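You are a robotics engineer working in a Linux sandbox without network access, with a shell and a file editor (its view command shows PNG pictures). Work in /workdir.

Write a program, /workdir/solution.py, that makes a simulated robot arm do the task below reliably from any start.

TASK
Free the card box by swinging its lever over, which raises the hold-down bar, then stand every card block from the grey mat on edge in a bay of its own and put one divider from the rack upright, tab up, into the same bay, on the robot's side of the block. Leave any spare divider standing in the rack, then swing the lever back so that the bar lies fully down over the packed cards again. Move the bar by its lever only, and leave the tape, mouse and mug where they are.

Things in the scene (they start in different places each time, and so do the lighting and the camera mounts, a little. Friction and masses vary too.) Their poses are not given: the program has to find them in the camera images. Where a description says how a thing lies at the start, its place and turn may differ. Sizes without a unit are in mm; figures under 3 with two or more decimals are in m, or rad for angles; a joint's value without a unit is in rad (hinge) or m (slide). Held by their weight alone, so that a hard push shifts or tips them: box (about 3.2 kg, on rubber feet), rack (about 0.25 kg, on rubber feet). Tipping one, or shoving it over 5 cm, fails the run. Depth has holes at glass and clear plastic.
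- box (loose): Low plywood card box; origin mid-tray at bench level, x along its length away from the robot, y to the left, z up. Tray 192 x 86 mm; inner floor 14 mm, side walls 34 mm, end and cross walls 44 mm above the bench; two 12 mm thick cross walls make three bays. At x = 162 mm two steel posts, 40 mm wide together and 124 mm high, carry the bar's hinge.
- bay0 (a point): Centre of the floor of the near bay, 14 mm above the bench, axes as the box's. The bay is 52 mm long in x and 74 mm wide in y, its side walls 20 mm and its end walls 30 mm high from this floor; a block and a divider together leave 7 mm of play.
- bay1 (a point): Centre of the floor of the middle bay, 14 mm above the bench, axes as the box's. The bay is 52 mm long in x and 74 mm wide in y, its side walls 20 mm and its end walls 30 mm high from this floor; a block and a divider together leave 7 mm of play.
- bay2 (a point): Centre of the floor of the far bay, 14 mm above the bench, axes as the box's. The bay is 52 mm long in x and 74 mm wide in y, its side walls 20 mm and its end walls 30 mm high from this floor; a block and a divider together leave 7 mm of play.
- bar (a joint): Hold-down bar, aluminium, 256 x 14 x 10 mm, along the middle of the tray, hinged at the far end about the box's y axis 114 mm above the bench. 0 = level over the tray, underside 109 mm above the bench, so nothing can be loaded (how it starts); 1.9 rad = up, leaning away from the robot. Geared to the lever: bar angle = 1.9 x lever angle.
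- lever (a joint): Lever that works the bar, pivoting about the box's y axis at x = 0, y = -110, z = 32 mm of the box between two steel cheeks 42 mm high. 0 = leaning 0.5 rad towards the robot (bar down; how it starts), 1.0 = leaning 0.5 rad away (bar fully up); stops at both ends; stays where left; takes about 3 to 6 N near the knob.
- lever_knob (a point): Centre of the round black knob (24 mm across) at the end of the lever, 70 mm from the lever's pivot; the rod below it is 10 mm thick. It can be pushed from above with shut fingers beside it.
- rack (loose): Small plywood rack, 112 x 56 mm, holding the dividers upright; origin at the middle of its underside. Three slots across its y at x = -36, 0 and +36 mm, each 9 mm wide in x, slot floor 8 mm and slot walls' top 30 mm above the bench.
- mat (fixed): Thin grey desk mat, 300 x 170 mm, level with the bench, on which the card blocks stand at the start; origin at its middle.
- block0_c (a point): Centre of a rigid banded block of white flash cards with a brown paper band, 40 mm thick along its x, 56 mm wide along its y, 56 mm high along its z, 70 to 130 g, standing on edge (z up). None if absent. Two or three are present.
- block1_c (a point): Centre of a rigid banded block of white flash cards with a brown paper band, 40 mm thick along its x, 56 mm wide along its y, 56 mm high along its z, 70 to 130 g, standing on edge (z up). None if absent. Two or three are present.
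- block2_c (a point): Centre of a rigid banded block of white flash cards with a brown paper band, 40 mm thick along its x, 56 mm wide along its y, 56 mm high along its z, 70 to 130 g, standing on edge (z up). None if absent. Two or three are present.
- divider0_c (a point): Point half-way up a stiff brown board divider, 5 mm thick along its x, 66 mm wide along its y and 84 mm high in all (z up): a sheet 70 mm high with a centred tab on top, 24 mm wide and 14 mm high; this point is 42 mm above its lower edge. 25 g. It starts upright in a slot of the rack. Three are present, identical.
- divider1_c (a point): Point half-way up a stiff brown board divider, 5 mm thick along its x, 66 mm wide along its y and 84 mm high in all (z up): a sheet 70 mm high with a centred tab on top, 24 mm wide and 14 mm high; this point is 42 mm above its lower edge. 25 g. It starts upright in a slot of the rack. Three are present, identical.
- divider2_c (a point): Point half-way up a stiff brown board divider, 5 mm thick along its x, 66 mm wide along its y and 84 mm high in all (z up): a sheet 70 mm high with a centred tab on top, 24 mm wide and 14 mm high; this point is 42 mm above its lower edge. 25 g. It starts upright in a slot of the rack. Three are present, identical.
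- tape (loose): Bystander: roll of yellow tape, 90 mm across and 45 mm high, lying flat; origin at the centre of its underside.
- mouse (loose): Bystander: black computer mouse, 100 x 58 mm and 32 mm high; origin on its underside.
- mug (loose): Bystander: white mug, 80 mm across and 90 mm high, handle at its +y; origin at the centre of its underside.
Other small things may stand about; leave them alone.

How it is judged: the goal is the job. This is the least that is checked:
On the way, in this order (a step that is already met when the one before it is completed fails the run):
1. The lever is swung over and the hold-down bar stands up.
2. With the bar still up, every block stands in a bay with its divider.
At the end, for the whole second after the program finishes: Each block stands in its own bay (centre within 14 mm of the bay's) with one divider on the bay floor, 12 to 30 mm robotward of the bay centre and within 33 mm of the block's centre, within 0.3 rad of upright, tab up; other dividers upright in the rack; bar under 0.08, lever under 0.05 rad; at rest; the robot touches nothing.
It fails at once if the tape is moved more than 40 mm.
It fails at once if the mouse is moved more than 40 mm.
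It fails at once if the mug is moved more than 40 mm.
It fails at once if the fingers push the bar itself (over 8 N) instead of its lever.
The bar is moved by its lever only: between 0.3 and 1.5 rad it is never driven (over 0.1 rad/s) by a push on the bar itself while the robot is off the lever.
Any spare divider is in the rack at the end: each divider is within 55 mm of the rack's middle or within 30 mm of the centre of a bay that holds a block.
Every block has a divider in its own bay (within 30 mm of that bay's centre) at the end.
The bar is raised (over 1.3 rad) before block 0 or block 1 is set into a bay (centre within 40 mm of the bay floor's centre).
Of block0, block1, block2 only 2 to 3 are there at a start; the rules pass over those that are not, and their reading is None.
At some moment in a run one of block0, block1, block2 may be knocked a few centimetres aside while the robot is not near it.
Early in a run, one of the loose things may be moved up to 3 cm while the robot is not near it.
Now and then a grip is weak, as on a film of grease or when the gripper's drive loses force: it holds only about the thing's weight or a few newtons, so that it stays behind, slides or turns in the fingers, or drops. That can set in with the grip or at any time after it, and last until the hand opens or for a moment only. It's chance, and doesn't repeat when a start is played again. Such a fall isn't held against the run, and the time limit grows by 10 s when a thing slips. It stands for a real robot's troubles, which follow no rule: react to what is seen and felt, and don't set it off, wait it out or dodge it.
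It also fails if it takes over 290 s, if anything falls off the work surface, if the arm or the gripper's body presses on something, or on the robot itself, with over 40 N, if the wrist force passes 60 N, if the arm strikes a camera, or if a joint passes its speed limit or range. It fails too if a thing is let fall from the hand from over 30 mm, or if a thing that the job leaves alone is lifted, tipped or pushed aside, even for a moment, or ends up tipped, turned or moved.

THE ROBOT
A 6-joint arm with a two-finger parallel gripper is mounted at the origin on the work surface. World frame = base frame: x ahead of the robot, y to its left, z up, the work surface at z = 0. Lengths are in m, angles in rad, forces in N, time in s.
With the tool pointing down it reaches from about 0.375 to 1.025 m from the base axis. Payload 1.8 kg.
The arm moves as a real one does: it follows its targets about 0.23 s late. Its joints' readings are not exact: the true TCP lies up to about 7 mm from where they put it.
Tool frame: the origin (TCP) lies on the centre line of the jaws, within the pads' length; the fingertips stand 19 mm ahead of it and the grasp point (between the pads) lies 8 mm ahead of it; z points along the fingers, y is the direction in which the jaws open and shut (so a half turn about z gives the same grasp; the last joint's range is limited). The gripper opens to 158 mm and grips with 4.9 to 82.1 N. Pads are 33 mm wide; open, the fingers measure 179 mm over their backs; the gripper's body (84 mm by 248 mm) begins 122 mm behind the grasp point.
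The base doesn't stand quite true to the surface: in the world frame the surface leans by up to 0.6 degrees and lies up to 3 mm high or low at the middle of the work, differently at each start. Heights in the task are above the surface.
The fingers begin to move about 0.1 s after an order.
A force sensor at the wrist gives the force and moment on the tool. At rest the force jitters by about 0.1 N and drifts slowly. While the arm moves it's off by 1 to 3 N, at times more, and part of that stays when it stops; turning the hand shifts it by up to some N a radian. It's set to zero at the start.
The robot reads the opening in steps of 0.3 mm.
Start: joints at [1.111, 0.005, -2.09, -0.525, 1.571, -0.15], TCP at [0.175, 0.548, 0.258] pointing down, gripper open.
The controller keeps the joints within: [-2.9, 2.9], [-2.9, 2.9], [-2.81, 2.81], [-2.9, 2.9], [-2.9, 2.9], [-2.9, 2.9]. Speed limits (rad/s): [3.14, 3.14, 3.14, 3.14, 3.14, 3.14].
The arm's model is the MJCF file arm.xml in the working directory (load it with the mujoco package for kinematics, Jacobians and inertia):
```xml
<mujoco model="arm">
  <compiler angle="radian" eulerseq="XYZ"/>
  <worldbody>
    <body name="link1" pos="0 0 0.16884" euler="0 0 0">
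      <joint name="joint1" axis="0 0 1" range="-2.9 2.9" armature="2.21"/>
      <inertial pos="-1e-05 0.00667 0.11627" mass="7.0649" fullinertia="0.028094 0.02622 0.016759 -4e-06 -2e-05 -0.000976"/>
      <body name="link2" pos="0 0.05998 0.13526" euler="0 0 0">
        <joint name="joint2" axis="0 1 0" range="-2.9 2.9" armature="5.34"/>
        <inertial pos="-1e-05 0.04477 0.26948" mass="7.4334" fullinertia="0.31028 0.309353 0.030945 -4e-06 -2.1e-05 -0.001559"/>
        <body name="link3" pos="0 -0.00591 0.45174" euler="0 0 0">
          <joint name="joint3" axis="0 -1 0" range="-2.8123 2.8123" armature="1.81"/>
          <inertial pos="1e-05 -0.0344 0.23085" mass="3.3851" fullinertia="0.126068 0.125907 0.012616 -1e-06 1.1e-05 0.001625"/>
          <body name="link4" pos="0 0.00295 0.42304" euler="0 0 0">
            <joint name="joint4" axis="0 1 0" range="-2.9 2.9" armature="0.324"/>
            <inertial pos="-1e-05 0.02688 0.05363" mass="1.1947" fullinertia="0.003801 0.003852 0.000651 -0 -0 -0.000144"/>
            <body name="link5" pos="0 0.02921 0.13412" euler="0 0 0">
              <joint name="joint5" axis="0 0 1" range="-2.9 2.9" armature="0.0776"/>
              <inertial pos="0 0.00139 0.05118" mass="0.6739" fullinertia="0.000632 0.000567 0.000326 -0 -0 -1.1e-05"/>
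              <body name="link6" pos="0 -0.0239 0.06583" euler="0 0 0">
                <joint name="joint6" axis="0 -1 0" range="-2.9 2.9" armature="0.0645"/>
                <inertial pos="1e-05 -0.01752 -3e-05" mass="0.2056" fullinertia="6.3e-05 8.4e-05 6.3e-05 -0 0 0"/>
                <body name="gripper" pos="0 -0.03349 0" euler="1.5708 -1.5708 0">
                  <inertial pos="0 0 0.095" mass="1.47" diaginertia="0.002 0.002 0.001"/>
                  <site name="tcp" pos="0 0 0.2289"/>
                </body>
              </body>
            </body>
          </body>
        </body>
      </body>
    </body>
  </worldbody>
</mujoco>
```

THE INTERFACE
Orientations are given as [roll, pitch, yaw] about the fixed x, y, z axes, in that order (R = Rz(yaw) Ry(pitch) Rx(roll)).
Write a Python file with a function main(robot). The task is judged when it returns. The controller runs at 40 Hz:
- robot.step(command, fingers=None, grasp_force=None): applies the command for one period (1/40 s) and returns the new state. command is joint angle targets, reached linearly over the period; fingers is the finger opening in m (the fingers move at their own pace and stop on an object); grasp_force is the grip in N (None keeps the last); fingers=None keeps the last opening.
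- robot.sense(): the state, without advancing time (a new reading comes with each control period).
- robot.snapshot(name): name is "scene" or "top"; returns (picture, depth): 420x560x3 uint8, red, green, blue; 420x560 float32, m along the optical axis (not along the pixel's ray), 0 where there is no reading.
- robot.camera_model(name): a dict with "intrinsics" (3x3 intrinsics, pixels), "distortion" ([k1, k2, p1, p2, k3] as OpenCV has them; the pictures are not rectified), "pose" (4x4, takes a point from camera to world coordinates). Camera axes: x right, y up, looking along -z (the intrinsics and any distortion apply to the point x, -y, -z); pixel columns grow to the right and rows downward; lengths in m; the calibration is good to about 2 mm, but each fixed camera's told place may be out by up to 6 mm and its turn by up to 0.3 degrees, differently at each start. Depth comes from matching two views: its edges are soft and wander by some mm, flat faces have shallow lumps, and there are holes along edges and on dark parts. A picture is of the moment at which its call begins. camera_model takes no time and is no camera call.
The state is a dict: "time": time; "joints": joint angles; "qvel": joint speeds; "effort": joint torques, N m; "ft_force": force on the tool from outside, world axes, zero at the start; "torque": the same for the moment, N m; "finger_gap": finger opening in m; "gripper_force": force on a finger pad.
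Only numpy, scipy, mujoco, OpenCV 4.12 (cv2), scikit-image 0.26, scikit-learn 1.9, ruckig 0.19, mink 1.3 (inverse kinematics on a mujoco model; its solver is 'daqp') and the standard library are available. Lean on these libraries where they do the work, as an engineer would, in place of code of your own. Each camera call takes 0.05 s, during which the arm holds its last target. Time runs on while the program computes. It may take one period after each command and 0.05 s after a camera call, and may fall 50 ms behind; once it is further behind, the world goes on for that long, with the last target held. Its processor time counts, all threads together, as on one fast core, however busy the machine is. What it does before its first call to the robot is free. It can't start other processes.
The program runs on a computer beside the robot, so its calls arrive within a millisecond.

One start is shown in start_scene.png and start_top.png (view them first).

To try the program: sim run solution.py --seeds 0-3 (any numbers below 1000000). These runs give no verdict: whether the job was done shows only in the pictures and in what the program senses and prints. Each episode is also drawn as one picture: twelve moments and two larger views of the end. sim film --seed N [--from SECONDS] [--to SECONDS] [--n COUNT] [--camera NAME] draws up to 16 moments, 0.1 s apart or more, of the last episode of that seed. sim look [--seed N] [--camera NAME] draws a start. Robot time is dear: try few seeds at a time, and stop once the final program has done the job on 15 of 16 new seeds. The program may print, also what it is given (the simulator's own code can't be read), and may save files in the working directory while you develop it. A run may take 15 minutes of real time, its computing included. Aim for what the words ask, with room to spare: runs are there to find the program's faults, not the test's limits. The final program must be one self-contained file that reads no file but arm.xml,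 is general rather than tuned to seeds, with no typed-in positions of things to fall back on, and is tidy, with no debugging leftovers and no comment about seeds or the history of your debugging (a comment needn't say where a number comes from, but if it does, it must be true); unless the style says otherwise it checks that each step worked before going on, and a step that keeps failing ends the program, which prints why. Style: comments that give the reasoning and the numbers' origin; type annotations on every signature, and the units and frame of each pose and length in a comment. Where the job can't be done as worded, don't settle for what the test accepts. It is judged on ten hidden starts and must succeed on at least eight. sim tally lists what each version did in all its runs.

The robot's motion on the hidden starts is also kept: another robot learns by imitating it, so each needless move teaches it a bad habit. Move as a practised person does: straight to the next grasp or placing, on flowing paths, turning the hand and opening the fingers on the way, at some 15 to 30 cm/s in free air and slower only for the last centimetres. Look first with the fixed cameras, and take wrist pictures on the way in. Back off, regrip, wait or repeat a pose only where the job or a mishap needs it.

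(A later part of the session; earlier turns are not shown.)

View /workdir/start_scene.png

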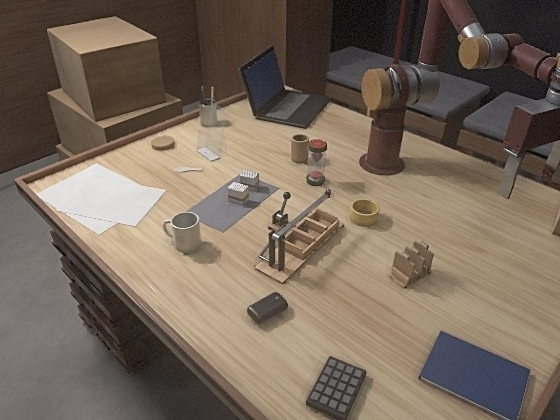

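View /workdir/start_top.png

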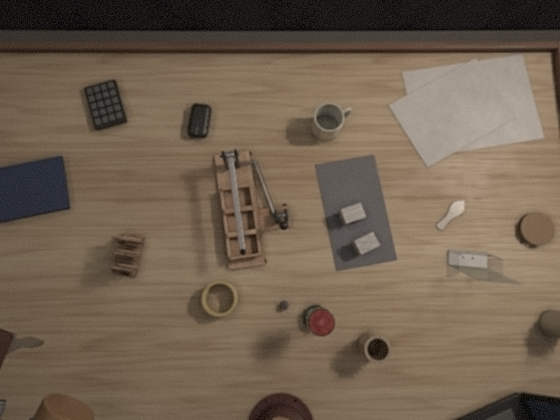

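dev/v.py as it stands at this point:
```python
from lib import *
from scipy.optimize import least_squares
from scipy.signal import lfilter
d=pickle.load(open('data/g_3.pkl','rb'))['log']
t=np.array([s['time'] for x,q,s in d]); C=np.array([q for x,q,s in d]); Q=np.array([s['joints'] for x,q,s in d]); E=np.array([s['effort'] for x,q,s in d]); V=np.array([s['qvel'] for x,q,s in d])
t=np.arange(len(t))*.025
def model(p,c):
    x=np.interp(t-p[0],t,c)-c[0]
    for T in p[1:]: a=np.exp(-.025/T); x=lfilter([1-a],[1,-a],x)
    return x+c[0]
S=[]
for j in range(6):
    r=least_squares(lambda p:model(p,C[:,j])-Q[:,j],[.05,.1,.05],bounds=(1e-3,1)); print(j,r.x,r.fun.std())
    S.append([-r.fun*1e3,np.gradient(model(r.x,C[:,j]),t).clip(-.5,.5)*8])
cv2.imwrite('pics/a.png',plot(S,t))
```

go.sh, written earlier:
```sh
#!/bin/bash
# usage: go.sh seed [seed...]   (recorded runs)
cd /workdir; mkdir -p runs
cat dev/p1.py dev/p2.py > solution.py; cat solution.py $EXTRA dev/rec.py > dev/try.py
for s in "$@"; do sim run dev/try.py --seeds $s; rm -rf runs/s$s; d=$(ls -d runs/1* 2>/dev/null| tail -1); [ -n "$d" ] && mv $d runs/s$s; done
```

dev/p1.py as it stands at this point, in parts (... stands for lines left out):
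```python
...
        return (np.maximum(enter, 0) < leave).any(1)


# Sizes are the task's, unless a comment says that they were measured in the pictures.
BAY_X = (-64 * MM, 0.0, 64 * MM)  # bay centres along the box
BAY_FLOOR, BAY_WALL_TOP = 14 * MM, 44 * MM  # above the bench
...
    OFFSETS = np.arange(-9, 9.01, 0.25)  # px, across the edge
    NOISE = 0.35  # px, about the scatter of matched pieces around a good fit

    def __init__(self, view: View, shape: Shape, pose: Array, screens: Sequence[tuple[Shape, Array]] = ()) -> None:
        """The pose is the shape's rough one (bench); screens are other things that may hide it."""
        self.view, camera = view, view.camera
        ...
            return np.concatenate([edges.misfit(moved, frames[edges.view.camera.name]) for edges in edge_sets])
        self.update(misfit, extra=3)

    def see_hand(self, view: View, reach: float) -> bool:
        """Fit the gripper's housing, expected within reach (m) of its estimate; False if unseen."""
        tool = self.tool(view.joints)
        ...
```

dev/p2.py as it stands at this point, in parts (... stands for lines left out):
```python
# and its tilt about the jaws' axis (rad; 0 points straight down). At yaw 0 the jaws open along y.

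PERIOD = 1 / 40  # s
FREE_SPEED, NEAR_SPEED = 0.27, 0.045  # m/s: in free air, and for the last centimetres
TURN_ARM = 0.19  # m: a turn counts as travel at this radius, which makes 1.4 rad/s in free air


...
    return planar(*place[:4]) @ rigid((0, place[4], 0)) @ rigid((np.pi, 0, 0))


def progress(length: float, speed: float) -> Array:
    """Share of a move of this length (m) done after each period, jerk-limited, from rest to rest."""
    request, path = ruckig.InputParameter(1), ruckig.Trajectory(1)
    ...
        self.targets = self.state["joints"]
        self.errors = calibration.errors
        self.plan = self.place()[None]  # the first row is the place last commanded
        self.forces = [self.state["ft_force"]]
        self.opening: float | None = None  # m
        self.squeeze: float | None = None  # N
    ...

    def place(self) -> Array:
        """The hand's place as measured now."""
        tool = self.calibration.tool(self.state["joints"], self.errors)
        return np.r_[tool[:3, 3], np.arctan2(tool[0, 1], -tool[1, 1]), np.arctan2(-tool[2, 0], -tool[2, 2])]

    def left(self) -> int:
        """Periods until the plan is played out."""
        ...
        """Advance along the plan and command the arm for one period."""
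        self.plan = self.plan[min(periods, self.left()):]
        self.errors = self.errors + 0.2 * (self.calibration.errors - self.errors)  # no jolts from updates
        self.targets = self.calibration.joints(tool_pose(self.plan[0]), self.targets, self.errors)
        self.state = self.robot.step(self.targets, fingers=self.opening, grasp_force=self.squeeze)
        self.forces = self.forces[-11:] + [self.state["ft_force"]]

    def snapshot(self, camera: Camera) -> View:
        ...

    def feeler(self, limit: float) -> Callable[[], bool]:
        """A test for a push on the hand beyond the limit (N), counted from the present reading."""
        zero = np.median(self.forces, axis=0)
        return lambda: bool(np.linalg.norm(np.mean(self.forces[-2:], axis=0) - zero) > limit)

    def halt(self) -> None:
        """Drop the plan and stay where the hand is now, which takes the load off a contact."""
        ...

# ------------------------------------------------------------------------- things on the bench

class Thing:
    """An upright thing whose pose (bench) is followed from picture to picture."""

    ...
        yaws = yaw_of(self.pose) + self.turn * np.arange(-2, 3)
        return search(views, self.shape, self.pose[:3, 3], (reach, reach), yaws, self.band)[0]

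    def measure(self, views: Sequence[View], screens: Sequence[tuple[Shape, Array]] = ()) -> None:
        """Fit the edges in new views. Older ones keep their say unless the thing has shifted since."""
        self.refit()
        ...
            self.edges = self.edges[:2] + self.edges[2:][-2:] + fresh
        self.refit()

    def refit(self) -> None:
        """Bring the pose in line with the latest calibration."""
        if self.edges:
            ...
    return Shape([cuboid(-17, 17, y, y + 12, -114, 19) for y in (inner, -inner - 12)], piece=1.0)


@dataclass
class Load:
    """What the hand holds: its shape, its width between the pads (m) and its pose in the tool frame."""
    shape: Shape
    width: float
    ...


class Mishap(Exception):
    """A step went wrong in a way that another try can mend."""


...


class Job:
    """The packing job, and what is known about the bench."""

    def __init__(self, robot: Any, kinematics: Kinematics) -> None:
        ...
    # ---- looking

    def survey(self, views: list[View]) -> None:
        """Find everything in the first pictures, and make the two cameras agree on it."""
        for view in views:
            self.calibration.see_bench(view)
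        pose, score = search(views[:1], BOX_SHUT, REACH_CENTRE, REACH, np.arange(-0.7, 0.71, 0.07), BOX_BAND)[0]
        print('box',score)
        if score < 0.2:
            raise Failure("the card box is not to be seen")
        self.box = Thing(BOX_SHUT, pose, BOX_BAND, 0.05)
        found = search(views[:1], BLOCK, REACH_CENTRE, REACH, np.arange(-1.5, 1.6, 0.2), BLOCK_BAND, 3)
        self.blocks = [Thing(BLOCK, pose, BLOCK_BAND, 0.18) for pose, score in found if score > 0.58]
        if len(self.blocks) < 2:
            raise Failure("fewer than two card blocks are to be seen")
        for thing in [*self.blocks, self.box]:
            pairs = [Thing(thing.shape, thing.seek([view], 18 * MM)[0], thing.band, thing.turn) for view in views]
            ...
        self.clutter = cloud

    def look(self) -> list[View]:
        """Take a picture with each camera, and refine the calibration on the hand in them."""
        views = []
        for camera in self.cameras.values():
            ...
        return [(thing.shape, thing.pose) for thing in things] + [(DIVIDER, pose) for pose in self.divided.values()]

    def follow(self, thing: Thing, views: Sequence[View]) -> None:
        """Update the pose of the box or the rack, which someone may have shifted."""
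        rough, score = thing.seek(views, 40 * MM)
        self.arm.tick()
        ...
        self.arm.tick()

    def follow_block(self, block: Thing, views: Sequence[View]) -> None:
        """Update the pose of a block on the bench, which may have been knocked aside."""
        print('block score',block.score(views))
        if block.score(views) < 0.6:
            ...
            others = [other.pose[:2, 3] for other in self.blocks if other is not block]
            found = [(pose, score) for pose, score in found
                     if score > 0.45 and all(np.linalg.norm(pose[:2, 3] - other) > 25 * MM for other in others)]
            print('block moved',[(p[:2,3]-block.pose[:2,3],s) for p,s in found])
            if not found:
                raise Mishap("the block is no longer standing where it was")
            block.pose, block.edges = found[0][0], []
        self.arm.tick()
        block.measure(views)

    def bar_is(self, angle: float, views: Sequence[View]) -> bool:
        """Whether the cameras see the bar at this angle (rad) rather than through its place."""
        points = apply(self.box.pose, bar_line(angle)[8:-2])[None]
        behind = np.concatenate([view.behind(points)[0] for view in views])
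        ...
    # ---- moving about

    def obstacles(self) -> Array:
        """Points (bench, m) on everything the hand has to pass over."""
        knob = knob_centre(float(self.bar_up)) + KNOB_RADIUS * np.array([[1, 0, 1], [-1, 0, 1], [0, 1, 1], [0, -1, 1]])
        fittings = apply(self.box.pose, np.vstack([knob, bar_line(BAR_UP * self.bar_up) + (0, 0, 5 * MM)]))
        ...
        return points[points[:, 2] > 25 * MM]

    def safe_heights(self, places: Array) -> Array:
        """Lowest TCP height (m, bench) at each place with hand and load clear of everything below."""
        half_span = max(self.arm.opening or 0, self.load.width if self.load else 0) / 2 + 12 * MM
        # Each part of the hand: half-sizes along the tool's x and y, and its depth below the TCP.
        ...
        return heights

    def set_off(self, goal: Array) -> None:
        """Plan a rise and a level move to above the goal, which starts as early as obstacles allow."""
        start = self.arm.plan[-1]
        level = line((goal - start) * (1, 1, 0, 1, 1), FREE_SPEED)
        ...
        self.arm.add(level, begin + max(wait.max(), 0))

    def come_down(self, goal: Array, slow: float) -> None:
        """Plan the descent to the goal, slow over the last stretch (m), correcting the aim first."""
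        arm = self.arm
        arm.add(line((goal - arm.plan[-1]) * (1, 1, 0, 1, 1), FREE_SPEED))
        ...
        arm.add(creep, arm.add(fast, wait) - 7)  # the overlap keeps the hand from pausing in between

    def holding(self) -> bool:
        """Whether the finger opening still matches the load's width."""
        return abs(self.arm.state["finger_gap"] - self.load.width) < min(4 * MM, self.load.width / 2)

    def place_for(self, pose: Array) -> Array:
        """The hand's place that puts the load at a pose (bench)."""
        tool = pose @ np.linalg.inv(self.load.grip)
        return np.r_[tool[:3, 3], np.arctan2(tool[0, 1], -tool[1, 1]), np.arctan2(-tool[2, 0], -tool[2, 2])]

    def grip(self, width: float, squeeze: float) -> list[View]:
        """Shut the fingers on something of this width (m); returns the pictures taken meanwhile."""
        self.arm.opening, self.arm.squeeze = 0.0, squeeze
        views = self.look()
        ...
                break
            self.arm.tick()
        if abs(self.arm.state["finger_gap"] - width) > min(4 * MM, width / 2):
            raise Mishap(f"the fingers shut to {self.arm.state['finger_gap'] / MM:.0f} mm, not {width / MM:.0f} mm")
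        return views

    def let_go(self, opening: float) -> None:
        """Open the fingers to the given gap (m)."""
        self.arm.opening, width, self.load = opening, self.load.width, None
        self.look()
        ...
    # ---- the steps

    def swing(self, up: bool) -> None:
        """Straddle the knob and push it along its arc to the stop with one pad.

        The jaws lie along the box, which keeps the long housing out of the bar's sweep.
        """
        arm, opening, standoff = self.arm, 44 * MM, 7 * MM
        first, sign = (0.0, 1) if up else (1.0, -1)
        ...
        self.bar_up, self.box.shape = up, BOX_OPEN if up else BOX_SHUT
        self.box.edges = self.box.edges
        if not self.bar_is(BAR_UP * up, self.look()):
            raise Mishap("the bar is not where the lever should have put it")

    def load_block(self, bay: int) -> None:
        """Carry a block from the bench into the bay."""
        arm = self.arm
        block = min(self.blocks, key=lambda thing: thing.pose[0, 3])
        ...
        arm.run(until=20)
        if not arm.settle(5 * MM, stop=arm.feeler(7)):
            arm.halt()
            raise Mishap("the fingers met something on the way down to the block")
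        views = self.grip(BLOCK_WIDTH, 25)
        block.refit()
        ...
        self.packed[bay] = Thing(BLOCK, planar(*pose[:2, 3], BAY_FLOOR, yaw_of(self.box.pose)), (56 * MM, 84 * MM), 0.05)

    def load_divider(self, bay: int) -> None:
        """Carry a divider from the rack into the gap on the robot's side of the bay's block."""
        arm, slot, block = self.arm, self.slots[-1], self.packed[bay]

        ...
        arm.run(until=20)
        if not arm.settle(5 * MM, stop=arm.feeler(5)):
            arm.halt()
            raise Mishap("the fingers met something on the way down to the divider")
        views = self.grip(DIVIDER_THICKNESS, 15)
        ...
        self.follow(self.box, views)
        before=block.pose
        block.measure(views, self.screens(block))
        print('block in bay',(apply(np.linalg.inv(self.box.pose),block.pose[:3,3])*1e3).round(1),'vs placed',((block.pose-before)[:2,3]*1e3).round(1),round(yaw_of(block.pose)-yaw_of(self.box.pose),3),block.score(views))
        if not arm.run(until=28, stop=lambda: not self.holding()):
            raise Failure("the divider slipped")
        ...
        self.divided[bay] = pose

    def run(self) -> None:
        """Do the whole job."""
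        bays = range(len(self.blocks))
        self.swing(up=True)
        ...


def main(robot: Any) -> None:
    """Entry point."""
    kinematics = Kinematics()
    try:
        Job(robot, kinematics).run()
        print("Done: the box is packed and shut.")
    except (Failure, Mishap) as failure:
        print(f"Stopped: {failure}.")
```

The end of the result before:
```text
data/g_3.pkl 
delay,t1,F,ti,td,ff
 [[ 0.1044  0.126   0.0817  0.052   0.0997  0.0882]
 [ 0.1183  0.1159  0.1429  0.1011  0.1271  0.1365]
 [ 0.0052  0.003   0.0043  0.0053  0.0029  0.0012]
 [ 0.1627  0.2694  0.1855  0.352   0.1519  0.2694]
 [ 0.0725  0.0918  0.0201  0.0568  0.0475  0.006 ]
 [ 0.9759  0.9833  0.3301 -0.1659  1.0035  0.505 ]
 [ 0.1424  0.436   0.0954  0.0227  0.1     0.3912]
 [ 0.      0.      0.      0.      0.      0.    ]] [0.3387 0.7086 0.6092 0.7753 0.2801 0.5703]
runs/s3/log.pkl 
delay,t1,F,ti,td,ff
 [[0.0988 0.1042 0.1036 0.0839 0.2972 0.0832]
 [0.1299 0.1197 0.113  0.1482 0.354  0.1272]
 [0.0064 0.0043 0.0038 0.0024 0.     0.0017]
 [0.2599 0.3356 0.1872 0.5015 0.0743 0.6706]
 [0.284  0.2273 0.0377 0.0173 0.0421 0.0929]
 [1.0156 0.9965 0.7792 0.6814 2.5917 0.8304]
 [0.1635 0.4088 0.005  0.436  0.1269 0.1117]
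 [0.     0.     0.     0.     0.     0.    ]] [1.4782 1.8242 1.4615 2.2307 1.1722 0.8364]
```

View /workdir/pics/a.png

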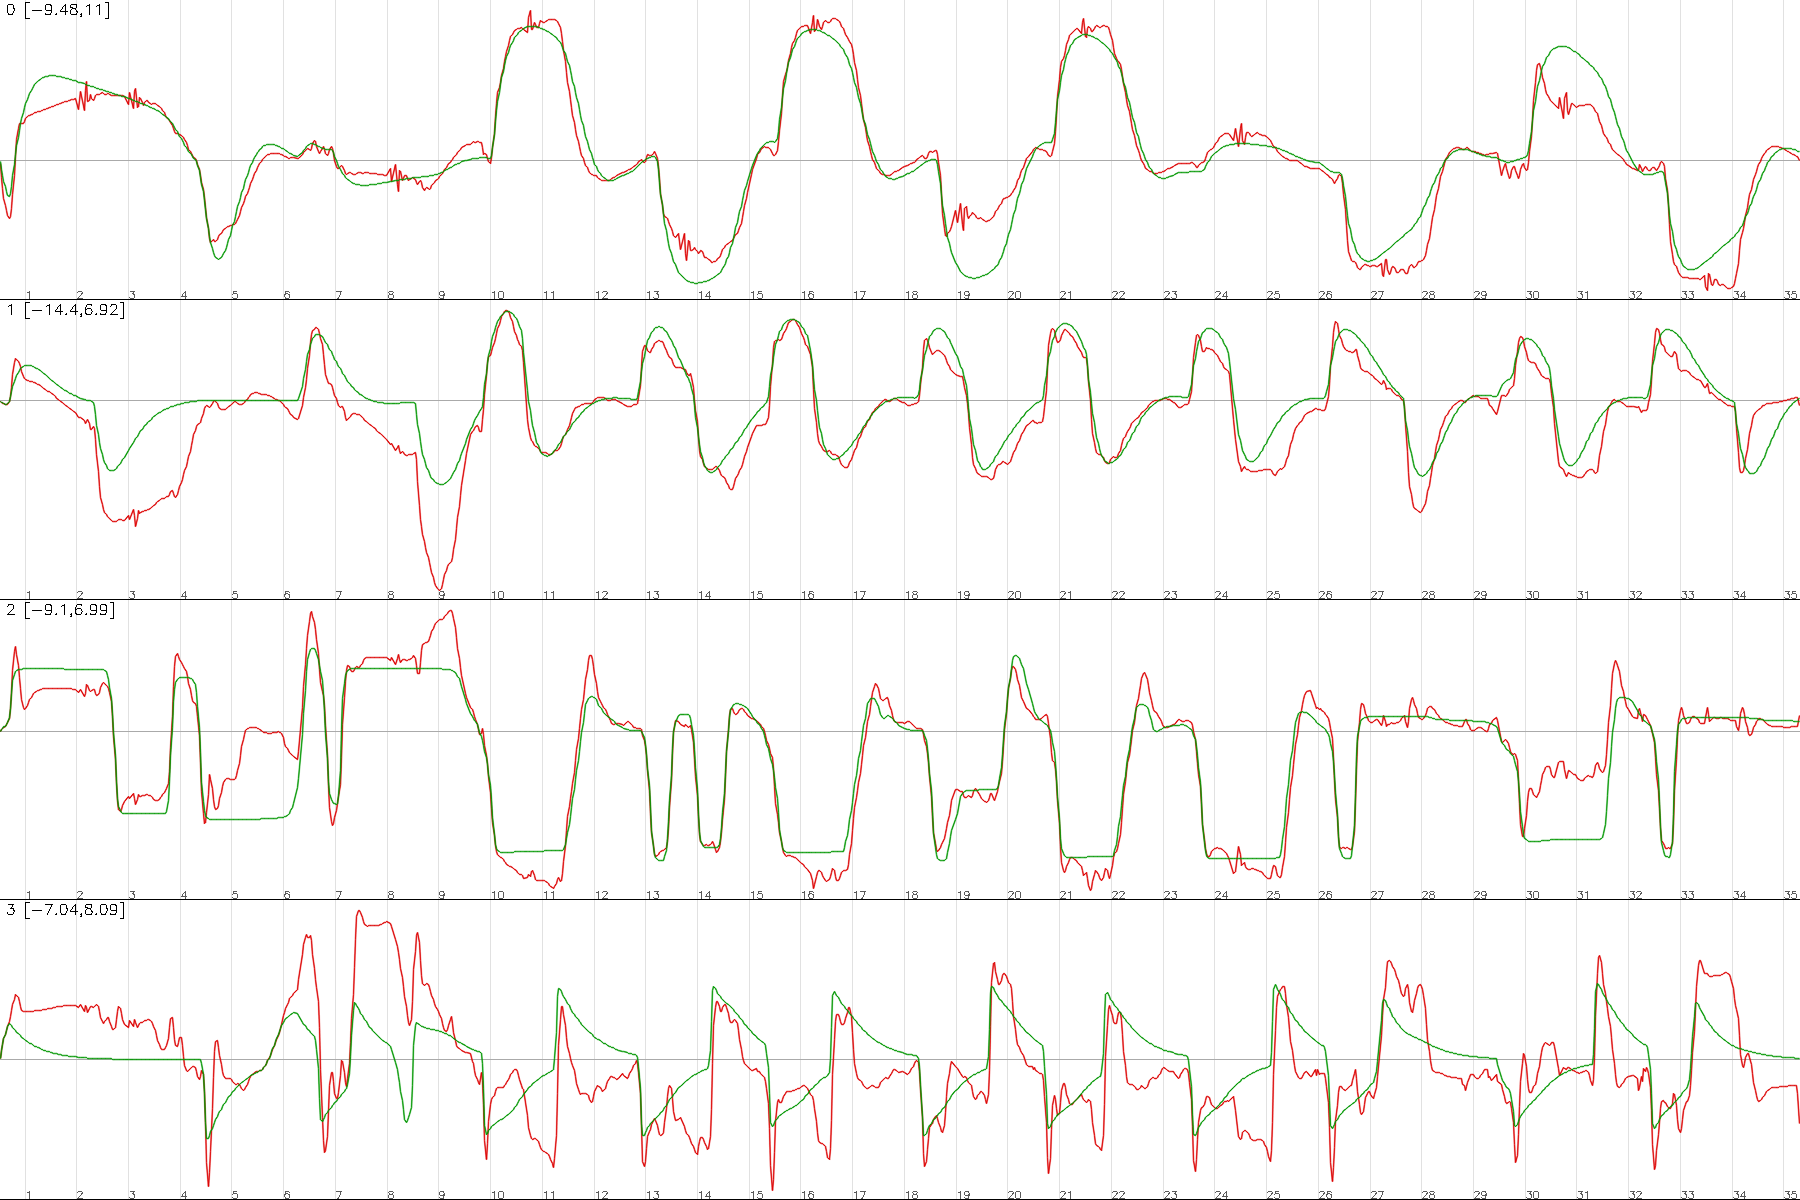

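```bash
cd /workdir; cat > dev/v.py <<'E'
import pickle; from p1 import *
K=Kinematics(); d=pickle.load(open('runs/s3/log.pkl','rb'))['log']
np.set_printoptions(precision=3,suppress=True)
for a,b in ((4.0,4.05),(6.2,6.4),(6.6,6.62),(35.1,35.3)):
  for q,f,s in d:
    if a<s['time']<b: print(round(s['time'],2),s['ft_force'],s['torque'])
E
python dev/v.py; python - <<'E'
s=open('/workdir/dev/p1.py').read()
a=s.index("    def see_hand(")
s=s[:a]+'''    def see_hand(self, view: View, reach: float = 0.0) -> bool:
        """Fit the gripper's housing, searching up to reach (m) around its estimate; False if unseen."""
        tool = self.tool(view.joints)
        edges = Edges(view, HOUSING, tool)
        if len(edges.points) < 10:
            return False
        # One picture only fixes the hand across the line of sight, so the search runs in that plane.
        sideways = np.linspace(-reach, reach, 1 + 2 * round(reach / MM))
        shifts = np.array(list(itertools.product(sideways, sideways))) @ view.camera.pose[:3, :2].T
        offsets = shifts @ slopes(lambda shift: edges.offsets(rigid(shift=shift) @ tool), 3)[1].T
        edges.match(offsets[edges.support(offsets).argmax()])
        if (edges.weight > 0).mean() < 0.6:
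            return False
        self.covariance[self.SLACK, self.SLACK] += np.eye(3) * (0.25 * MM) ** 2
        self.update(lambda errors, _: edges.misfit(self.tool(view.joints, errors), self.frames(errors)[view.camera.name]))
        return True
'''
open('/workdir/dev/p1.py','w').write(s)
E
```

```text
4.02 [ 0.373 -0.994 -0.869] [-0.055  0.066  0.006]
4.04 [ 0.402 -0.597 -0.444] [-0.028  0.038  0.002]
6.27 [-10.129   1.626  10.172] [ 0.355  2.922 -0.017]
6.29 [-10.143   1.709  10.197] [ 0.349  2.912 -0.018]
6.37 [-10.137   1.398  10.178] [ 0.365  2.907 -0.027]
6.39 [-10.139   1.531  10.279] [ 0.353  2.925 -0.02 ]
6.62 [0.456 0.837 0.11 ] [ 0.014 -0.03   0.009]
35.12 [-0.155 -0.291 -0.104] [-0.046  0.102  0.005]
35.14 [-0.438 -0.2    0.27 ] [-0.036  0.093  0.009]
35.17 [-0.756 -0.728 -0.291] [-0.041  0.099  0.003]
35.19 [-0.789 -0.391 -0.573] [-0.042  0.093  0.002]
35.22 [-0.142 -0.41  -0.78 ] [-0.04   0.094  0.007]
35.24 [-0.09   0.007 -1.04 ] [-0.038  0.1   -0.   ]
35.27 [-2.086  0.877  4.034] [-0.141  0.274 -0.004]
35.29 [-2.441 -0.402  9.093] [-0.061  0.558  0.023]
```

```bash
cd /workdir; python - <<'E'
s=open('dev/p2.py').read()
s=s.replace('''FREE_SPEED, NEAR_SPEED = 0.27, 0.045''','''LEAD = 4  # periods: aiming this far ahead undoes 0.1 s of the arm's 0.23 s lag
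FREE_SPEED, NEAR_SPEED = 0.27, 0.05''')
s=s.replace('''def progress(''','''def place_of(tool: Array) -> Array:
    """The hand's place for a tool pose (bench)."""
    return np.r_[tool[:3, 3], np.arctan2(tool[0, 1], -tool[1, 1]), np.arctan2(-tool[2, 0], -tool[2, 2])]


def progress(''')
s=s.replace('''        tool = self.calibration.tool(self.state["joints"], self.errors)
        return np.r_[tool[:3, 3], np.arctan2(tool[0, 1], -tool[1, 1]), np.arctan2(-tool[2, 0], -tool[2, 2])]
''','''        return place_of(self.calibration.tool(self.state["joints"], self.errors))
''')
s=s.replace('''        self.targets = self.calibration.joints(tool_pose(self.plan[0]), self.targets, self.errors)
''','''        aim = self.plan[0] + LEAD * (self.plan[min(1, self.left())] - self.plan[0])
        self.targets = self.calibration.joints(tool_pose(aim), self.targets, self.errors)
''')
s=s.replace('''self.forces = [self.state["ft_force"]]''','''self.wrenches = [np.zeros(6)]  # the latest wrist readings: force (N), moment (N m), world axes''')
s=s.replace('''self.forces = self.forces[-11:] + [self.state["ft_force"]]''','''self.wrenches = self.wrenches[-11:] + [np.r_[self.state["ft_force"], self.state["torque"]]]''')
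s=s.replace('''        zero = np.median(self.forces, axis=0)
        return lambda: bool(np.linalg.norm(np.mean(self.forces[-2:], axis=0) - zero) > limit)
''','''        zero = np.median(self.wrenches, axis=0)
        return lambda: bool(np.linalg.norm((np.mean(self.wrenches[-2:], axis=0) - zero)[:3]) > limit)

    def contact(self, depth: float) -> Array:
        """Where (x, y from the tool's axis; bench axes, m) the latest push acts, this far (m) below the TCP."""
        force, moment = np.split(self.wrenches[-1] - np.median(self.wrenches[:8], axis=0), 2)
        below = SENSOR + depth
        return np.array([-moment[1] - below * force[0], moment[0] - below * force[1]]) / max(force[2], 1.0)
''')
s=s.replace('''TURN_ARM =''','''SENSOR = 0.245  # m from the TCP back to the point the moment refers to, measured by pushing the lever
TURN_ARM =''')
a=s.index("    def measure("); b=s.index("    def refit(")
s=s[:a]+'''    def measure(self, views: Sequence[View], screens: Sequence[Screen] = (), rough: Array | None = None) -> None:
        """Fit the edges in new views, around the present pose and around another rough one, if given.

        Older views keep their say unless the new ones fit clearly better somewhere else.
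        """
        self.refit()
        fits = []
        for start in [self.pose] if rough is None else [self.pose, rough]:
            edge_sets = [Edges(view, self.shape, start, screens) for view in views]
            fits.append((edge_sets, fit(edge_sets, start, {0: 7 * MM, 1: 7 * MM, 5: self.turn})))
        edge_sets, pose = max(fits, key=lambda pair: mean_support(*pair))
        if not self.edges or mean_support(edge_sets, pose) > mean_support(fits[0][0], self.pose) + 0.06:
            if self.edges: print('shifted',len(self.shape.parts),(pose-self.pose)[:2,3]*1e3,yaw_of(pose)-yaw_of(self.pose),mean_support(edge_sets, pose), mean_support(fits[0][0], self.pose))
            self.pose, self.edges = pose, edge_sets
        else:
            self.edges = self.edges[:2] + self.edges[2:][-4:] + fits[0][0]
        self.refit()

'''+s[b:]
s=s.replace('''class Thing:''','''def mean_support(edge_sets: Sequence[Edges], pose: Array) -> float:
    """Mean saturated contrast (0 to 1) of the edges with their shape at a pose; few edges count for less."""
    return sum(edges.support(edges.offsets(pose)) for edges in edge_sets) / (sum(len(edges.points) for edges in edge_sets) + 4)


class Thing:''')
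a=s.index("@dataclass")
s=s[:a]
open('dev/p2.py','w').write(s)
s=open('dev/p1.py').read()
s=s.replace("screens: Sequence[tuple[Shape, Array]] = ()","screens: Sequence[Screen] = ()").replace("# Sizes are the task's","Screen = tuple[Shape, Array]  # a shape and its pose (bench), as something that may hide others\n\n# Sizes are the task's")
open('dev/p1.py','w').write(s)
E
sed -i 's#dev/p2.py >#dev/p2.py dev/p3.py >#' dev/go.sh
cat > dev/p3.py <<'E'
@dataclass
class Load:
    """What the hand holds: its shape, its width between the pads (m) and its pose in the tool frame."""
    shape: Shape
    width: float
    grip: Array


class Mishap(Exception):
    """A step went wrong in a way that another try can mend."""


# --------------------------------------------------------------------------------------- job

BLOCK_BITE, DIVIDER_BITE = 30 * MM, 24 * MM  # of the fingertips; in a bay they clear the walls and the block
BLOCK_SEAT = 4 * MM  # beyond the bay's centre: 2 mm from the far wall, leaving a 10 mm gap for the divider
CLEARANCE = 18 * MM  # over whatever the hand passes
PACKED_BAND = (56 * MM, 84 * MM)


class Job:
    """The packing job, and what is known about the bench."""

    def __init__(self, robot: Any, kinematics: Kinematics) -> None:
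        self.cameras = {name: Camera(name, robot.camera_model(name)) for name in CAMERAS}
        self.calibration = Calibration(self.cameras, kinematics)
        self.bar_up = False
        self.load: Load | None = None
        self.packed: dict[int, Thing] = {}  # blocks, by bay
        self.divided: dict[int, Array] = {}  # divider poses (bench), by bay
        self.slots = [0, 1, 2]  # those that hold a divider
        joints = robot.sense()["joints"]
        self.survey([View(camera, *robot.snapshot(name), joints) for name, camera in self.cameras.items()])
        self.arm = Arm(robot, self.calibration)
        self.hand_reach = 16 * MM  # how far off the hand may be from where it is thought to be

    # ---- looking

    def survey(self, views: list[View]) -> None:
        """Find everything in the first pictures, and make the two cameras agree on it."""
        for view in views:
            self.calibration.see_bench(view)
        pose, score = search(views[:1], BOX_SHUT, REACH_CENTRE, REACH, np.arange(-0.7, 0.71, 0.07), BOX_BAND)[0]
        if score < 0.2:
            raise Failure("the card box is not to be seen")
        self.box = Thing(BOX_SHUT, pose, BOX_BAND, 0.05)
        found = search(views[:1], BLOCK, REACH_CENTRE, REACH, np.arange(-1.5, 1.6, 0.2), BLOCK_BAND, 3)
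        print('box',score,'blocks',np.array([s for p,s in found]))
        self.blocks = [Thing(BLOCK, pose, BLOCK_BAND, 0.18) for pose, score in found if score > 0.58]
        if len(self.blocks) < 2:
            raise Failure("fewer than two card blocks are to be seen")
        for thing in [*self.blocks, self.box]:
            pairs = [Thing(thing.shape, thing.seek([view], 18 * MM)[0], thing.band, thing.turn) for view in views]
            for single, view in zip(pairs, views):
                single.measure([view])
            thing.pose, thing.edges = pairs[0].pose, pairs[0].edges + pairs[1].edges
            self.calibration.see_thing(thing.edges, thing.pose)
        shape = rack_shape(self.slots)
        found = search(views, shape, REACH_CENTRE, REACH, np.arange(-1.5, 1.6, 0.15), RACK_BAND, 3)
        print('rack',np.array([s for p,s in found]))
        self.rack = Thing(shape, found[0][0], RACK_BAND, 0.1)
        self.rack.pose = self.rack.seek(views, 6 * MM)[0]
        self.rack.measure(views)
        cloud = views[0].cloud(3)
        cloud = cloud[(cloud[:, 2] > 15 * MM) & (cloud[:, 2] < 0.2) & (abs(cloud - REACH_CENTRE)[:, :2] < np.add(REACH, 0.1)).all(1)]
        for thing in [self.box, self.rack, *self.blocks]:
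            local = apply(np.linalg.inv(thing.pose), cloud)[:, :2]
            low, high = thing.shape.parts[:, 0, :2].min(0), thing.shape.parts[:, 1, :2].max(0)
            if thing is self.box:
                low[1] = LEVER_PIVOT[1] - 20 * MM
            cloud = cloud[((local < low - 15 * MM) | (local > high + 15 * MM)).any(1)]
        self.clutter = cloud

    def look(self) -> list[View]:
        """Take a picture with each camera, and refine the calibration on the hand in them."""
        views = {}
        for name in ("scene", "top"):  # the scene camera shows more of the housing, so it leads
            views[name] = self.arm.snapshot(self.cameras[name])
            a=self.arm.tool()
            if self.calibration.see_hand(views[name], self.hand_reach):
                self.hand_reach = self.hand_reach / 2 if self.hand_reach > 6 * MM else 0.0
            dd=(self.arm.tool()-a)[:3,3]*1e3
            if abs(dd).max()>.8: print('hand',name,dd)
        self.arm.tick()
        return [views[name] for name in CAMERAS]

    def screens(self, other: Thing | None = None) -> list[Screen]:
        """The box and the things in it, save one."""
        things = [thing for thing in [self.box, *self.packed.values()] if thing is not other]
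        return [(thing.shape, thing.pose) for thing in things] + [(DIVIDER, pose) for pose in self.divided.values()]

    def follow(self, thing: Thing, views: Sequence[View]) -> None:
        """Update the pose of the box or the rack, which someone may have shifted."""
        rough = thing.seek(views, 40 * MM)[0]
        self.arm.tick()
        far = np.linalg.norm(apply(rough, (0.05, 0, 0)) - apply(thing.pose, (0.05, 0, 0))) > 5 * MM
        thing.measure(views, self.screens(thing), rough if far else None)
        self.arm.tick()

    def follow_block(self, block: Thing, views: Sequence[View]) -> None:
        """Update the pose of a block on the bench, which may have been knocked aside."""
        if block.score(views) < 0.6:
            found = search(views, BLOCK, block.pose[:3, 3], (0.09, 0.09), np.arange(-1.5, 1.6, 0.2), BLOCK_BAND, 3)
            others = [other.pose[:2, 3] for other in self.blocks if other is not block]
            found = [(pose, score) for pose, score in found
                     if score > 0.45 and all(np.linalg.norm(pose[:2, 3] - other) > 25 * MM for other in others)]
            print('block moved',block.score(views),[(p[:2,3]-block.pose[:2,3],s) for p,s in found])
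            if not found:
                raise Mishap("the block is no longer standing where it was")
            block.pose, block.edges = found[0][0], []
        self.arm.tick()
        block.measure(views)

    def bar_is(self, angle: float, views: Sequence[View]) -> bool:
        """Whether the cameras see the bar at this angle (rad) rather than through its place."""
        points = apply(self.box.pose, bar_line(angle)[8:-2])[None]
        behind = np.concatenate([view.behind(points)[0] for view in views])
        there, through = (abs(behind) < 40 * MM).sum(), (behind > 60 * MM).sum()
        print('bar',angle,there,through)
        return there >= 3 and there > 2 * through

    def check_load(self) -> None:
        """Look whether the load has slid or turned between the pads, and note where it now sits."""
        view, load = self.arm.snapshot(self.cameras["scene"]), self.load
        tool = self.calibration.tool(view.joints)
        pose = tool @ load.grip
        edges = Edges(view, load.shape, pose, [(finger_shape(load.width), tool), *self.screens()])
        slide, turn = (0, 4) if load.shape is BLOCK else (1, 3)
        seen = fit([edges], pose, {slide: 10 * MM, 2: 18 * MM, turn: 0.2}, 15)
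        d=np.linalg.inv(pose)@seen; print('in hand',d[:3,3]*1e3,cv2.Rodrigues(d[:3,:3])[0].ravel(),len(edges.points),mean_support([edges],seen),mean_support([edges],pose))
        if mean_support([edges], seen) > mean_support([edges], pose) + 0.12 and np.linalg.norm(d[:3,3])>5*MM:
            load.grip = np.linalg.inv(tool) @ seen
            print('slid')

    # ---- moving about

    def obstacles(self) -> Array:
        """Points (bench, m) on everything the hand has to pass over."""
        knob = knob_centre(float(self.bar_up)) + KNOB_RADIUS * np.array([[1, 0, 1], [-1, 0, 1], [0, 1, 1], [0, -1, 1]])
        fittings = apply(self.box.pose, np.vstack([knob, bar_line(BAR_UP * self.bar_up) + (0, 0, 5 * MM)]))
        things = [self.box, self.rack, *self.blocks, *self.packed.values()]
        dividers = [apply(pose, DIVIDER.points[:, 2]) for pose in self.divided.values()]
        points = np.vstack([fittings, *(thing.points() for thing in things), *dividers])
        return points[points[:, 2] > 25 * MM]

    def safe_heights(self, places: Array) -> Array:
        """Lowest TCP height (m, bench) at each place with hand and load clear of everything below."""
        half_span = max(self.arm.opening or 0, self.load.width if self.load else 0) / 2 + 12 * MM
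        # Each part of the hand: half-sizes along the tool's x and y, and its depth below the TCP.
        parts = [(17 * MM, half_span, FINGERTIP), (25 * MM, 124 * MM, -114 * MM), (58 * MM, 15 * MM, -114 * MM)]
        if self.load:
            corners = apply(self.load.grip, self.load.shape.corners.reshape(-1, 3))
            parts.append((*abs(corners[:, :2]).max(0), corners[:, 2].max()))
        heights = np.zeros(len(places))
        cos, sin = np.cos(places[:, 3:4]), np.sin(places[:, 3:4])
        # Bystanders get a wider berth, as they may have been shifted 30 mm since they were seen.
        for points, margin in ((self.obstacles(), 10 * MM), (self.clutter, 35 * MM)):
            points = points[((points[:, :2] > places[:, :2].min(0) - 0.17) & (points[:, :2] < places[:, :2].max(0) + 0.17)).all(1)]
            dx, dy = points[:, 0] - places[:, :1], points[:, 1] - places[:, 1:2]
            along, across = abs(dx * cos + dy * sin), abs(dy * cos - dx * sin)
            for half_x, half_y, depth in parts:
                under = (along < half_x + margin) & (across < half_y + margin)
                heights = np.maximum(heights, (under * points[:, 2]).max(1, initial=0) + depth + CLEARANCE)
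        return heights

    def set_off(self, goal: Array) -> None:
        """Plan a rise and a level move to above the goal, which starts as early as obstacles allow."""
        arm = self.arm
        start, begin = arm.plan[-1], arm.left()
        level = line((goal - start) * (1, 1, 0, 1, 1), FREE_SPEED)
        needed = np.repeat(self.safe_heights(start + level[::2]), 2)[:len(level)]
        needed[np.linalg.norm(level * (1, 1, 0, 0.04, 0.04), axis=1) < 1 * MM] = 0  # still in line with the start
        climb = max(needed.max(), goal[2]) + 8 * MM - start[2]
        if climb < 10 * MM:  # already high enough: glide there
            arm.add(line(np.r_[goal[:2] - start[:2], climb, goal[3:] - start[3:]], FREE_SPEED), begin)
            return
        # Joint friction makes the hand veer by some mm if it shoots up from rest, so it eases off first.
        arm.add(line((0, 0, climb - 6 * MM), FREE_SPEED), arm.add(line((0, 0, 6 * MM), 0.03), begin) - 5)
        wait = np.searchsorted(arm.plan[begin + 1:, 2], needed) - np.arange(len(level))
        arm.add(level, begin + max(wait.max(), 0))

    def come_down(self, goal: Array, slow: float) -> None:
        """Plan the descent to the goal, slow over the last stretch (m), correcting the aim first."""
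        arm = self.arm
        arm.add(line((goal - arm.plan[-1]) * (1, 1, 0, 1, 1), FREE_SPEED))
        drop = arm.plan[-1, 2] - goal[2]
        slow = min(slow, drop)
        fast, creep = -line((0, 0, drop - slow), FREE_SPEED), -line((0, 0, slow), NEAR_SPEED)
        needed = np.repeat(self.safe_heights(arm.plan[::2]), 2)[:len(arm.plan)]
        needed[np.linalg.norm((arm.plan - goal) * (1, 1, 0, 0.04, 0.04), axis=1) < 1 * MM] = 0
        allowed = np.searchsorted(-fast[:, 2], arm.plan[:, 2] - needed)  # periods of descent at each moment
        wait = (np.arange(len(needed)) - allowed)[needed > 0].max(initial=0)
        arm.add(creep, arm.add(fast, wait) - 7)  # the overlap keeps the hand from pausing in between

    def holding(self) -> bool:
        """Whether the finger opening still matches the load's width."""
        return abs(self.arm.state["finger_gap"] - self.load.width) < min(4 * MM, self.load.width / 2)

    def place_for(self, pose: Array) -> Array:
        """The hand's place that puts the load at a pose (bench)."""
        return place_of(pose @ np.linalg.inv(self.load.grip))

    def approach(self, goal: Callable[[], Array], opening: float, update: Callable[[list[View]], None], slow: float) -> None:
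        """Go to a place that depends on what is seen, with a last look on the way in."""
        arm = self.arm
        self.set_off(goal())
        arm.run(until=max(arm.left() - 22, 34))
        arm.opening = opening
        for periods in (75, 34) if self.hand_reach else (34,):  # twice while the hand is yet to be found
            arm.run(until=periods)
            update(self.look())
        self.come_down(goal(), slow)
        arm.run(until=22)
        if not arm.settle(3 * MM, stop=arm.feeler(7)):
            arm.halt()
            raise Mishap("the fingers met something on the way down")

    def grip(self, width: float, squeeze: float) -> list[View]:
        """Shut the fingers on something of this width (m); returns the pictures taken meanwhile."""
        self.arm.opening, self.arm.squeeze = 0.0, squeeze
        views = self.look()
        for _ in range(30):
            if self.arm.state["gripper_force"] > 0.6 * squeeze:
                break
            self.arm.tick()
        if abs(self.arm.state["finger_gap"] - width) > min(4 * MM, width / 2):
            raise Mishap(f"the fingers shut to {self.arm.state['finger_gap'] / MM:.0f} mm, not {width / MM:.0f} mm")
        return views

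    def let_go(self, opening: float) -> None:
        """Open the fingers to the given gap (m)."""
        self.arm.opening, width, self.load = opening, self.load.width, None
        self.look()
        for _ in range(20):
            if self.arm.state["finger_gap"] > width + 4 * MM:
                break
            self.arm.tick()

    def carry(self, until: int) -> None:
        """Play the plan with a load in hand until so many periods are left."""
        if not self.arm.run(until, stop=lambda: not self.holding()):
            self.arm.brake()
            raise Mishap("the load has slipped from the fingers")

    def deliver(self, entry: Array, seat: Array, rim: float) -> Array:
        """Lower the load past a rim (m above the seat) in line with the entry pose, and on into the seat.

        Both poses (bench) are those of the load standing on the floor. Returns the pose reached.
        """
        arm = self.arm
        self.carry(until=28)
        self.check_load()
        goal = self.place_for(entry) - (0, 0, 0.5 * MM, 0, 0)
        self.come_down(goal, rim - 4 * MM)
        inside = np.argmax(arm.plan[:, 2] < goal[2] + rim - 3 * MM)
        arm.add(line(self.place_for(seat) - self.place_for(entry), 0.02), inside)
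        self.carry(until=arm.left() - max(inside - 8, 0))
        pushed = arm.feeler(4)
        dev=[]
        def stop():
            p=apply(np.linalg.inv(seat),(arm.tool()@self.load.grip)[:3,3])*1e3; dev.append(p)
            return pushed() or not self.holding()
        if not arm.settle(1 * MM, stop=stop):
            print('contact',arm.contact(0.06)*1e3,arm.wrenches[-1][:3])
            arm.halt()
        dev=np.array(dev); print('path',*[dev[abs(dev[:,2]-h).argmin()] for h in (rim*1e3,30,20,0)])
        if not self.holding():
            raise Mishap("the load has slipped from the fingers")
        if (arm.tool() @ self.load.grip)[2, 3] > seat[2, 3] + 5 * MM:
            self.check_load()
        pose = arm.tool() @ self.load.grip
        if pose[2, 3] > seat[2, 3] + 8 * MM:
            raise Mishap("blocked")
        return pose

    # ---- the steps

    def swing(self, up: bool) -> None:
        """Straddle the knob and push it along its arc to the stop with one pad.

        The jaws lie along the box, which keeps the long housing out of the bar's sweep.
        """
        arm, opening, standoff = self.arm, 44 * MM, 7 * MM
        first, sign = (0.0, 1) if up else (1.0, -1)

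        def place(lever: float, back: float = 0.0) -> Array:
            # While the knob climbs, a pad that rubbed on it would jam it, so the pad climbs faster
            # than the ball's skin. It ends 6 mm below the centre; from 11 mm on it would meet the rod.
            bite = np.interp(abs(lever - first), (0, 0.5), (15 * MM, 6 * MM))
            tcp = knob_centre(lever) + (sign * (opening / 2 - KNOB_RADIUS - back), 0, FINGERTIP - bite)
            return np.r_[apply(self.box.pose, tcp), yaw_of(self.box.pose) + np.pi / 2, 0]

        self.approach(lambda: place(first, standoff), opening, lambda views: self.follow(self.box, views), 8 * MM)
        angles = first + sign * 0.93 * progress(0.93 * LEVER_LENGTH, 0.06)
        arm.add(line(place(first) - place(first, standoff), NEAR_SPEED))
        arm.add(np.array([place(angle) for angle in angles]) - place(first), 6)
        arm.add(line(place(first + sign * 1.05) - place(angles[-1]), 0.02), arm.left() - 6)
        jammed, stopped = arm.feeler(22), arm.feeler(10)
        if not (arm.run(until=20, stop=jammed) and arm.settle(0.5 * MM, stop=stopped)):
            arm.halt()
        print('lever end',(apply(np.linalg.inv(self.box.pose),arm.place()[:3]-place(first+sign)[:3]+self.box.pose[:3,3])*1e3).round(1),arm.wrenches[-1][:3])
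        arm.add(line(place(1 - first, standoff) - place(1 - first), NEAR_SPEED))
        self.bar_up, self.box.shape = up, BOX_OPEN if up else BOX_SHUT
        if not self.bar_is(BAR_UP * up, self.look()):
            raise Mishap("the bar is not where the lever should have put it")

    def load_block(self, bay: int) -> None:
        """Carry a block from the bench into the bay."""
        arm = self.arm
        block = min(self.blocks, key=lambda thing: thing.pose[0, 3])

        def grasp() -> Array:
            return np.r_[block.pose[:2, 3], BLOCK_HEIGHT - BLOCK_BITE + FINGERTIP, half_turn(yaw_of(block.pose)), 0]

        def seat(x: float) -> Array:
            return self.box.pose @ planar(BAY_X[bay] + x, 0, BAY_FLOOR)

        self.approach(grasp, 78 * MM, lambda views: self.follow_block(block, views), 6 * MM)
        views = self.grip(BLOCK_WIDTH, 25)
        block.refit()
        offset = apply(np.linalg.inv(arm.tool()), block.pose[:3, 3])
        print('grip',offset*1e3)
        self.load = Load(BLOCK, BLOCK_WIDTH, rigid((np.pi, 0, 0), offset * (1, 0, 1)))  # the jaws centre it along y
        self.blocks.remove(block)
        self.set_off(self.place_for(seat(BLOCK_SEAT / 2)))
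        self.follow(self.box, views)
        self.follow(self.rack, views)
        pose = self.deliver(seat(BLOCK_SEAT / 2), seat(BLOCK_SEAT), BAY_WALL_TOP - BAY_FLOOR)
        self.let_go(76 * MM)
        self.packed[bay] = Thing(BLOCK, planar(*pose[:2, 3], BAY_FLOOR, yaw_of(self.box.pose)), PACKED_BAND, 0.05)

    def load_divider(self, bay: int) -> None:
        """Carry a divider from the rack into the gap on the robot's side of the bay's block."""
        arm, slot, block = self.arm, self.slots[-1], self.packed[bay]

        def grasp() -> Array:
            tcp = apply(self.rack.pose, (SLOT_X[slot], 0, SLOT_FLOOR + DIVIDER_HEIGHT - DIVIDER_BITE + FINGERTIP))
            return np.r_[tcp, yaw_of(self.rack.pose) + np.pi / 2, 0]

        def seat(gap: float) -> Array:
            x = apply(np.linalg.inv(self.box.pose), block.pose[:3, 3])[0] - (BLOCK_THICKNESS + DIVIDER_THICKNESS) / 2
            return self.box.pose @ planar(x - gap, 0, BAY_FLOOR)

        self.approach(grasp, 26 * MM, lambda views: self.follow(self.rack, views), 10 * MM)
        views = self.grip(DIVIDER_THICKNESS, 15)
        self.rack.refit()
        offset = apply(np.linalg.inv(arm.tool()) @ self.rack.pose, (SLOT_X[slot], 0, SLOT_FLOOR))
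        print('grip',offset*1e3)
        self.load = Load(DIVIDER, DIVIDER_THICKNESS, rigid((np.pi, 0, 0), offset * (1, 0, 1)) @ planar(0, 0, 0, -np.pi / 2))
        self.slots.remove(slot)
        self.rack.shape = rack_shape(self.slots)
        self.set_off(self.place_for(seat(5 * MM)))
        self.follow(self.box, views)
        before=block.pose
        block.measure(views, self.screens(block))
        print('block in bay',apply(np.linalg.inv(self.box.pose),block.pose[:3,3])*1e3,'vs placed',(block.pose-before)[:2,3]*1e3,yaw_of(block.pose)-yaw_of(self.box.pose),block.score(views))
        pose = self.deliver(seat(5 * MM), seat(1.3 * MM), BLOCK_HEIGHT)
        self.let_go(28 * MM)
        self.divided[bay] = pose

    def run(self) -> None:
        """Do the whole job."""
        bays = range(len(self.blocks))
        self.swing(up=True)
        for bay in bays:
            self.load_block(bay)
        for bay in reversed(bays):
            self.load_divider(bay)
        self.swing(up=False)
        self.arm.add(line((0, 0, 50 * MM), FREE_SPEED), self.arm.left())
        self.arm.settle(1 * MM)


def main(robot: Any) -> None:
    """Entry point."""
    kinematics = Kinematics()
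    try:
        job=Job(robot, kinematics); job.run()
        print("Done: the box is packed and shut.")
    except (Failure, Mishap) as failure:
        print(f"Stopped: {failure}.")
        job.arm.settle(1*MM); job.arm.tick(); job.look()
E
cat >> dev/rec.py <<'E'
        w=[(s['time'],s['gripper_force']) for q,f,s in r.log if f==0 and abs(s['finger_gap']-.005)<.002 or f==0 and abs(s['finger_gap']-.056)<.0015]
        w=[x for x in w if x[1]<9]
        if len(w)>6: builtins.print('weak force:',' '.join(f'{t:.2f}:{f:.1f}' for t,f in w[::3]))
E
dev/go.sh 0 1 2
```

```text
seed 0: ran (38.05 s, 0.82 s of it while the program computed)
  peaks (forces smoothed over 0.04 s; joint_speed as a share of its limit): {'wrist_N': 51.29, 'joint_speed': 0.64}
  printed:
      0.00 box 0.338 blocks [0.82 0.74 0.71]
      0.00 rack [0.54 0.42 0.39]
      1.73 hand scene [-1.94 -0.49  5.27]
      1.82 hand top [1.93 1.14 1.51]
      2.83 hand scene [-1.16  1.73 -0.72]
      6.00 lever end [ 2.6  0.1 -1.9] [-1.29 -0.11  0.76]
      6.22 bar 1.9 26 0
      9.45 hand scene [-0.66 -0.56  0.86]
      9.57 grip [ 0.2  -0.58 46.53]
     10.93 in hand [ 1.1   0.   -0.06] [ 0.   -0.13  0.  ] 17 0.461 0.439
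     12.32 contact [ 36.36 -51.63] [ 0.7  -2.64  2.77]
     12.32 path [-3.1   2.6  30.21] [-3.1   2.6  30.21] [ 0.48  1.42 19.41] [-0.46 -0.21  0.43]
     15.07 grip [-0.19  0.08 45.8 ]
     16.27 in hand [-0.1   0.    0.23] [ 0.    0.01 -0.  ] 16 0.632 0.607
     17.75 contact [-0.3   2.59] [-0.21 -2.53  4.32]
     17.75 path [-4.62  4.28 29.63] [-4.62  4.28 29.63] [-0.25  2.44 20.  ] [-0.54 -0.23  0.44]
     20.57 grip [-0.54  0.28 46.02]
     21.82 in hand [-0.97  0.   -0.4 ] [0.   0.01 0.  ] 17 0.554 0.552
     23.15 contact [28.31  8.18] [-4.46 -2.41  9.68]
     23.15 path [-4.28  4.65 30.17] [-4.28  4.65 30.17] [-0.76  2.28 19.72] [-0.51 -0.24  0.44]
     26.30 grip [ 0.68 -0.42 79.38]
     26.35 block in bay [68.17 -0.19 14.  ] vs placed [ 0.74 -0.04] -0.0 0.778
     27.85 in hand [ 0.   -2.41  0.35] [-0.01 -0.    0.  ] 17 0.524 0.499
     29.73 contact [19.4   1.19] [-6.96  0.86 12.52]
     29.73 path [-3.5  -5.09 55.57] [ 0.17 -0.34 30.38] [ 0.15  0.06 20.19] [-0.12 -0.05  1.04]
     31.57 shifted 11 [-2.03  2.13] 0.001 0.522 0.428
     32.90 grip [ 0.22 -0.69 79.34]
     32.95 block in bay [-3.83  0.13 14.  ] vs placed [-8.23  1.97] 0.006 0.64
     34.48 in hand [ 0.   -1.96  0.56] [ 0.01 -0.   -0.  ] 17 0.611 0.544
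     35.80 contact [ -9.27 -11.53] [-3.11  0.39 13.31]
     35.80 path [-2.59 -4.29 56.72] [ 1.3  -0.04 29.72] [ 1.3  -0.04 29.72] [ 1.3  -0.04 29.72]
     35.90 in hand [ 0.   -5.3  -1.12] [-0.04  0.   -0.  ] 13 0.523 0.438
     35.90 Stopped: blocked.
seed 0 drawn, picture: /workdir/pics/film_17_0.png
1 run
seed 1: ran (13.35 s, 0.82 s of it while the program computed)
  peaks (forces smoothed over 0.04 s; joint_speed as a share of its limit): {'wrist_N': 11.37, 'joint_speed': 0.6}
  printed:
      0.00 box 0.357 blocks [0.89 0.83 0.77]
      0.00 rack [0.7  0.43 0.4 ]
      1.88 hand scene [-2.8   3.26 -2.96]
      1.98 hand top [-1.36 -0.33 -0.19]
      6.58 lever end [ 1.8  1.5 -2.7] [-6.35  3.    5.58]
      6.81 bar 1.9 33 0
     10.08 grip [ 0.2  -0.61 46.01]
     10.93 in hand [-4.83  0.   13.64] [-0.   -0.11 -0.  ] 17 0.547 0.323
     10.93 slid
     10.95 Stopped: the load has slipped from the fingers.
    weak force: 10.30:6.0 10.38:2.3 10.45:2.2 10.53:2.2 10.60:2.2 10.68:2.2 10.75:2.2 10.95:0.0
seed 1 drawn, picture: /workdir/pics/film_18_1.png
1 run
seed 2: ran (13.22 s, 0.59 s of it while the program computed)
  peaks (forces smoothed over 0.04 s; joint_speed as a share of its limit): {'wrist_N': 31.91, 'joint_speed': 0.5}
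  printed:
      0.00 box 0.346 blocks [0.8  0.77 0.71]
      0.00 rack [0.64 0.45 0.44]
      1.64 hand scene [-1.2   2.42 -3.54]
      1.74 hand top [-0.04  0.67  0.9 ]
      2.67 hand scene [-0.39  0.85 -0.51]
      5.84 lever end [ 1.3 -0.9 -2.5] [-7.21  0.73  6.87]
      6.07 bar 1.9 28 1
      9.02 hand scene [-0.45 -0.68  0.83]
      9.14 grip [ 0.68 -0.8  46.23]
     10.12 in hand [-7.1   0.   -5.72] [-0.    0.04  0.  ] 18 0.567 0.435
     10.12 slid
     11.07 contact [50.33 -5.13] [-13.73  -0.88  20.95]
     11.07 path [-3.43  3.31 29.32] [-3.43  3.31 29.32] [-0.66  2.75 23.58] [-0.66  2.75 23.58]
     11.17 in hand [ 6.54 -0.    3.79] [ 0.   -0.03 -0.  ] 9 0.446 0.374
     11.17 Stopped: blocked.
seed 2 drawn, picture: /workdir/pics/film_19_2.png
1 run
```

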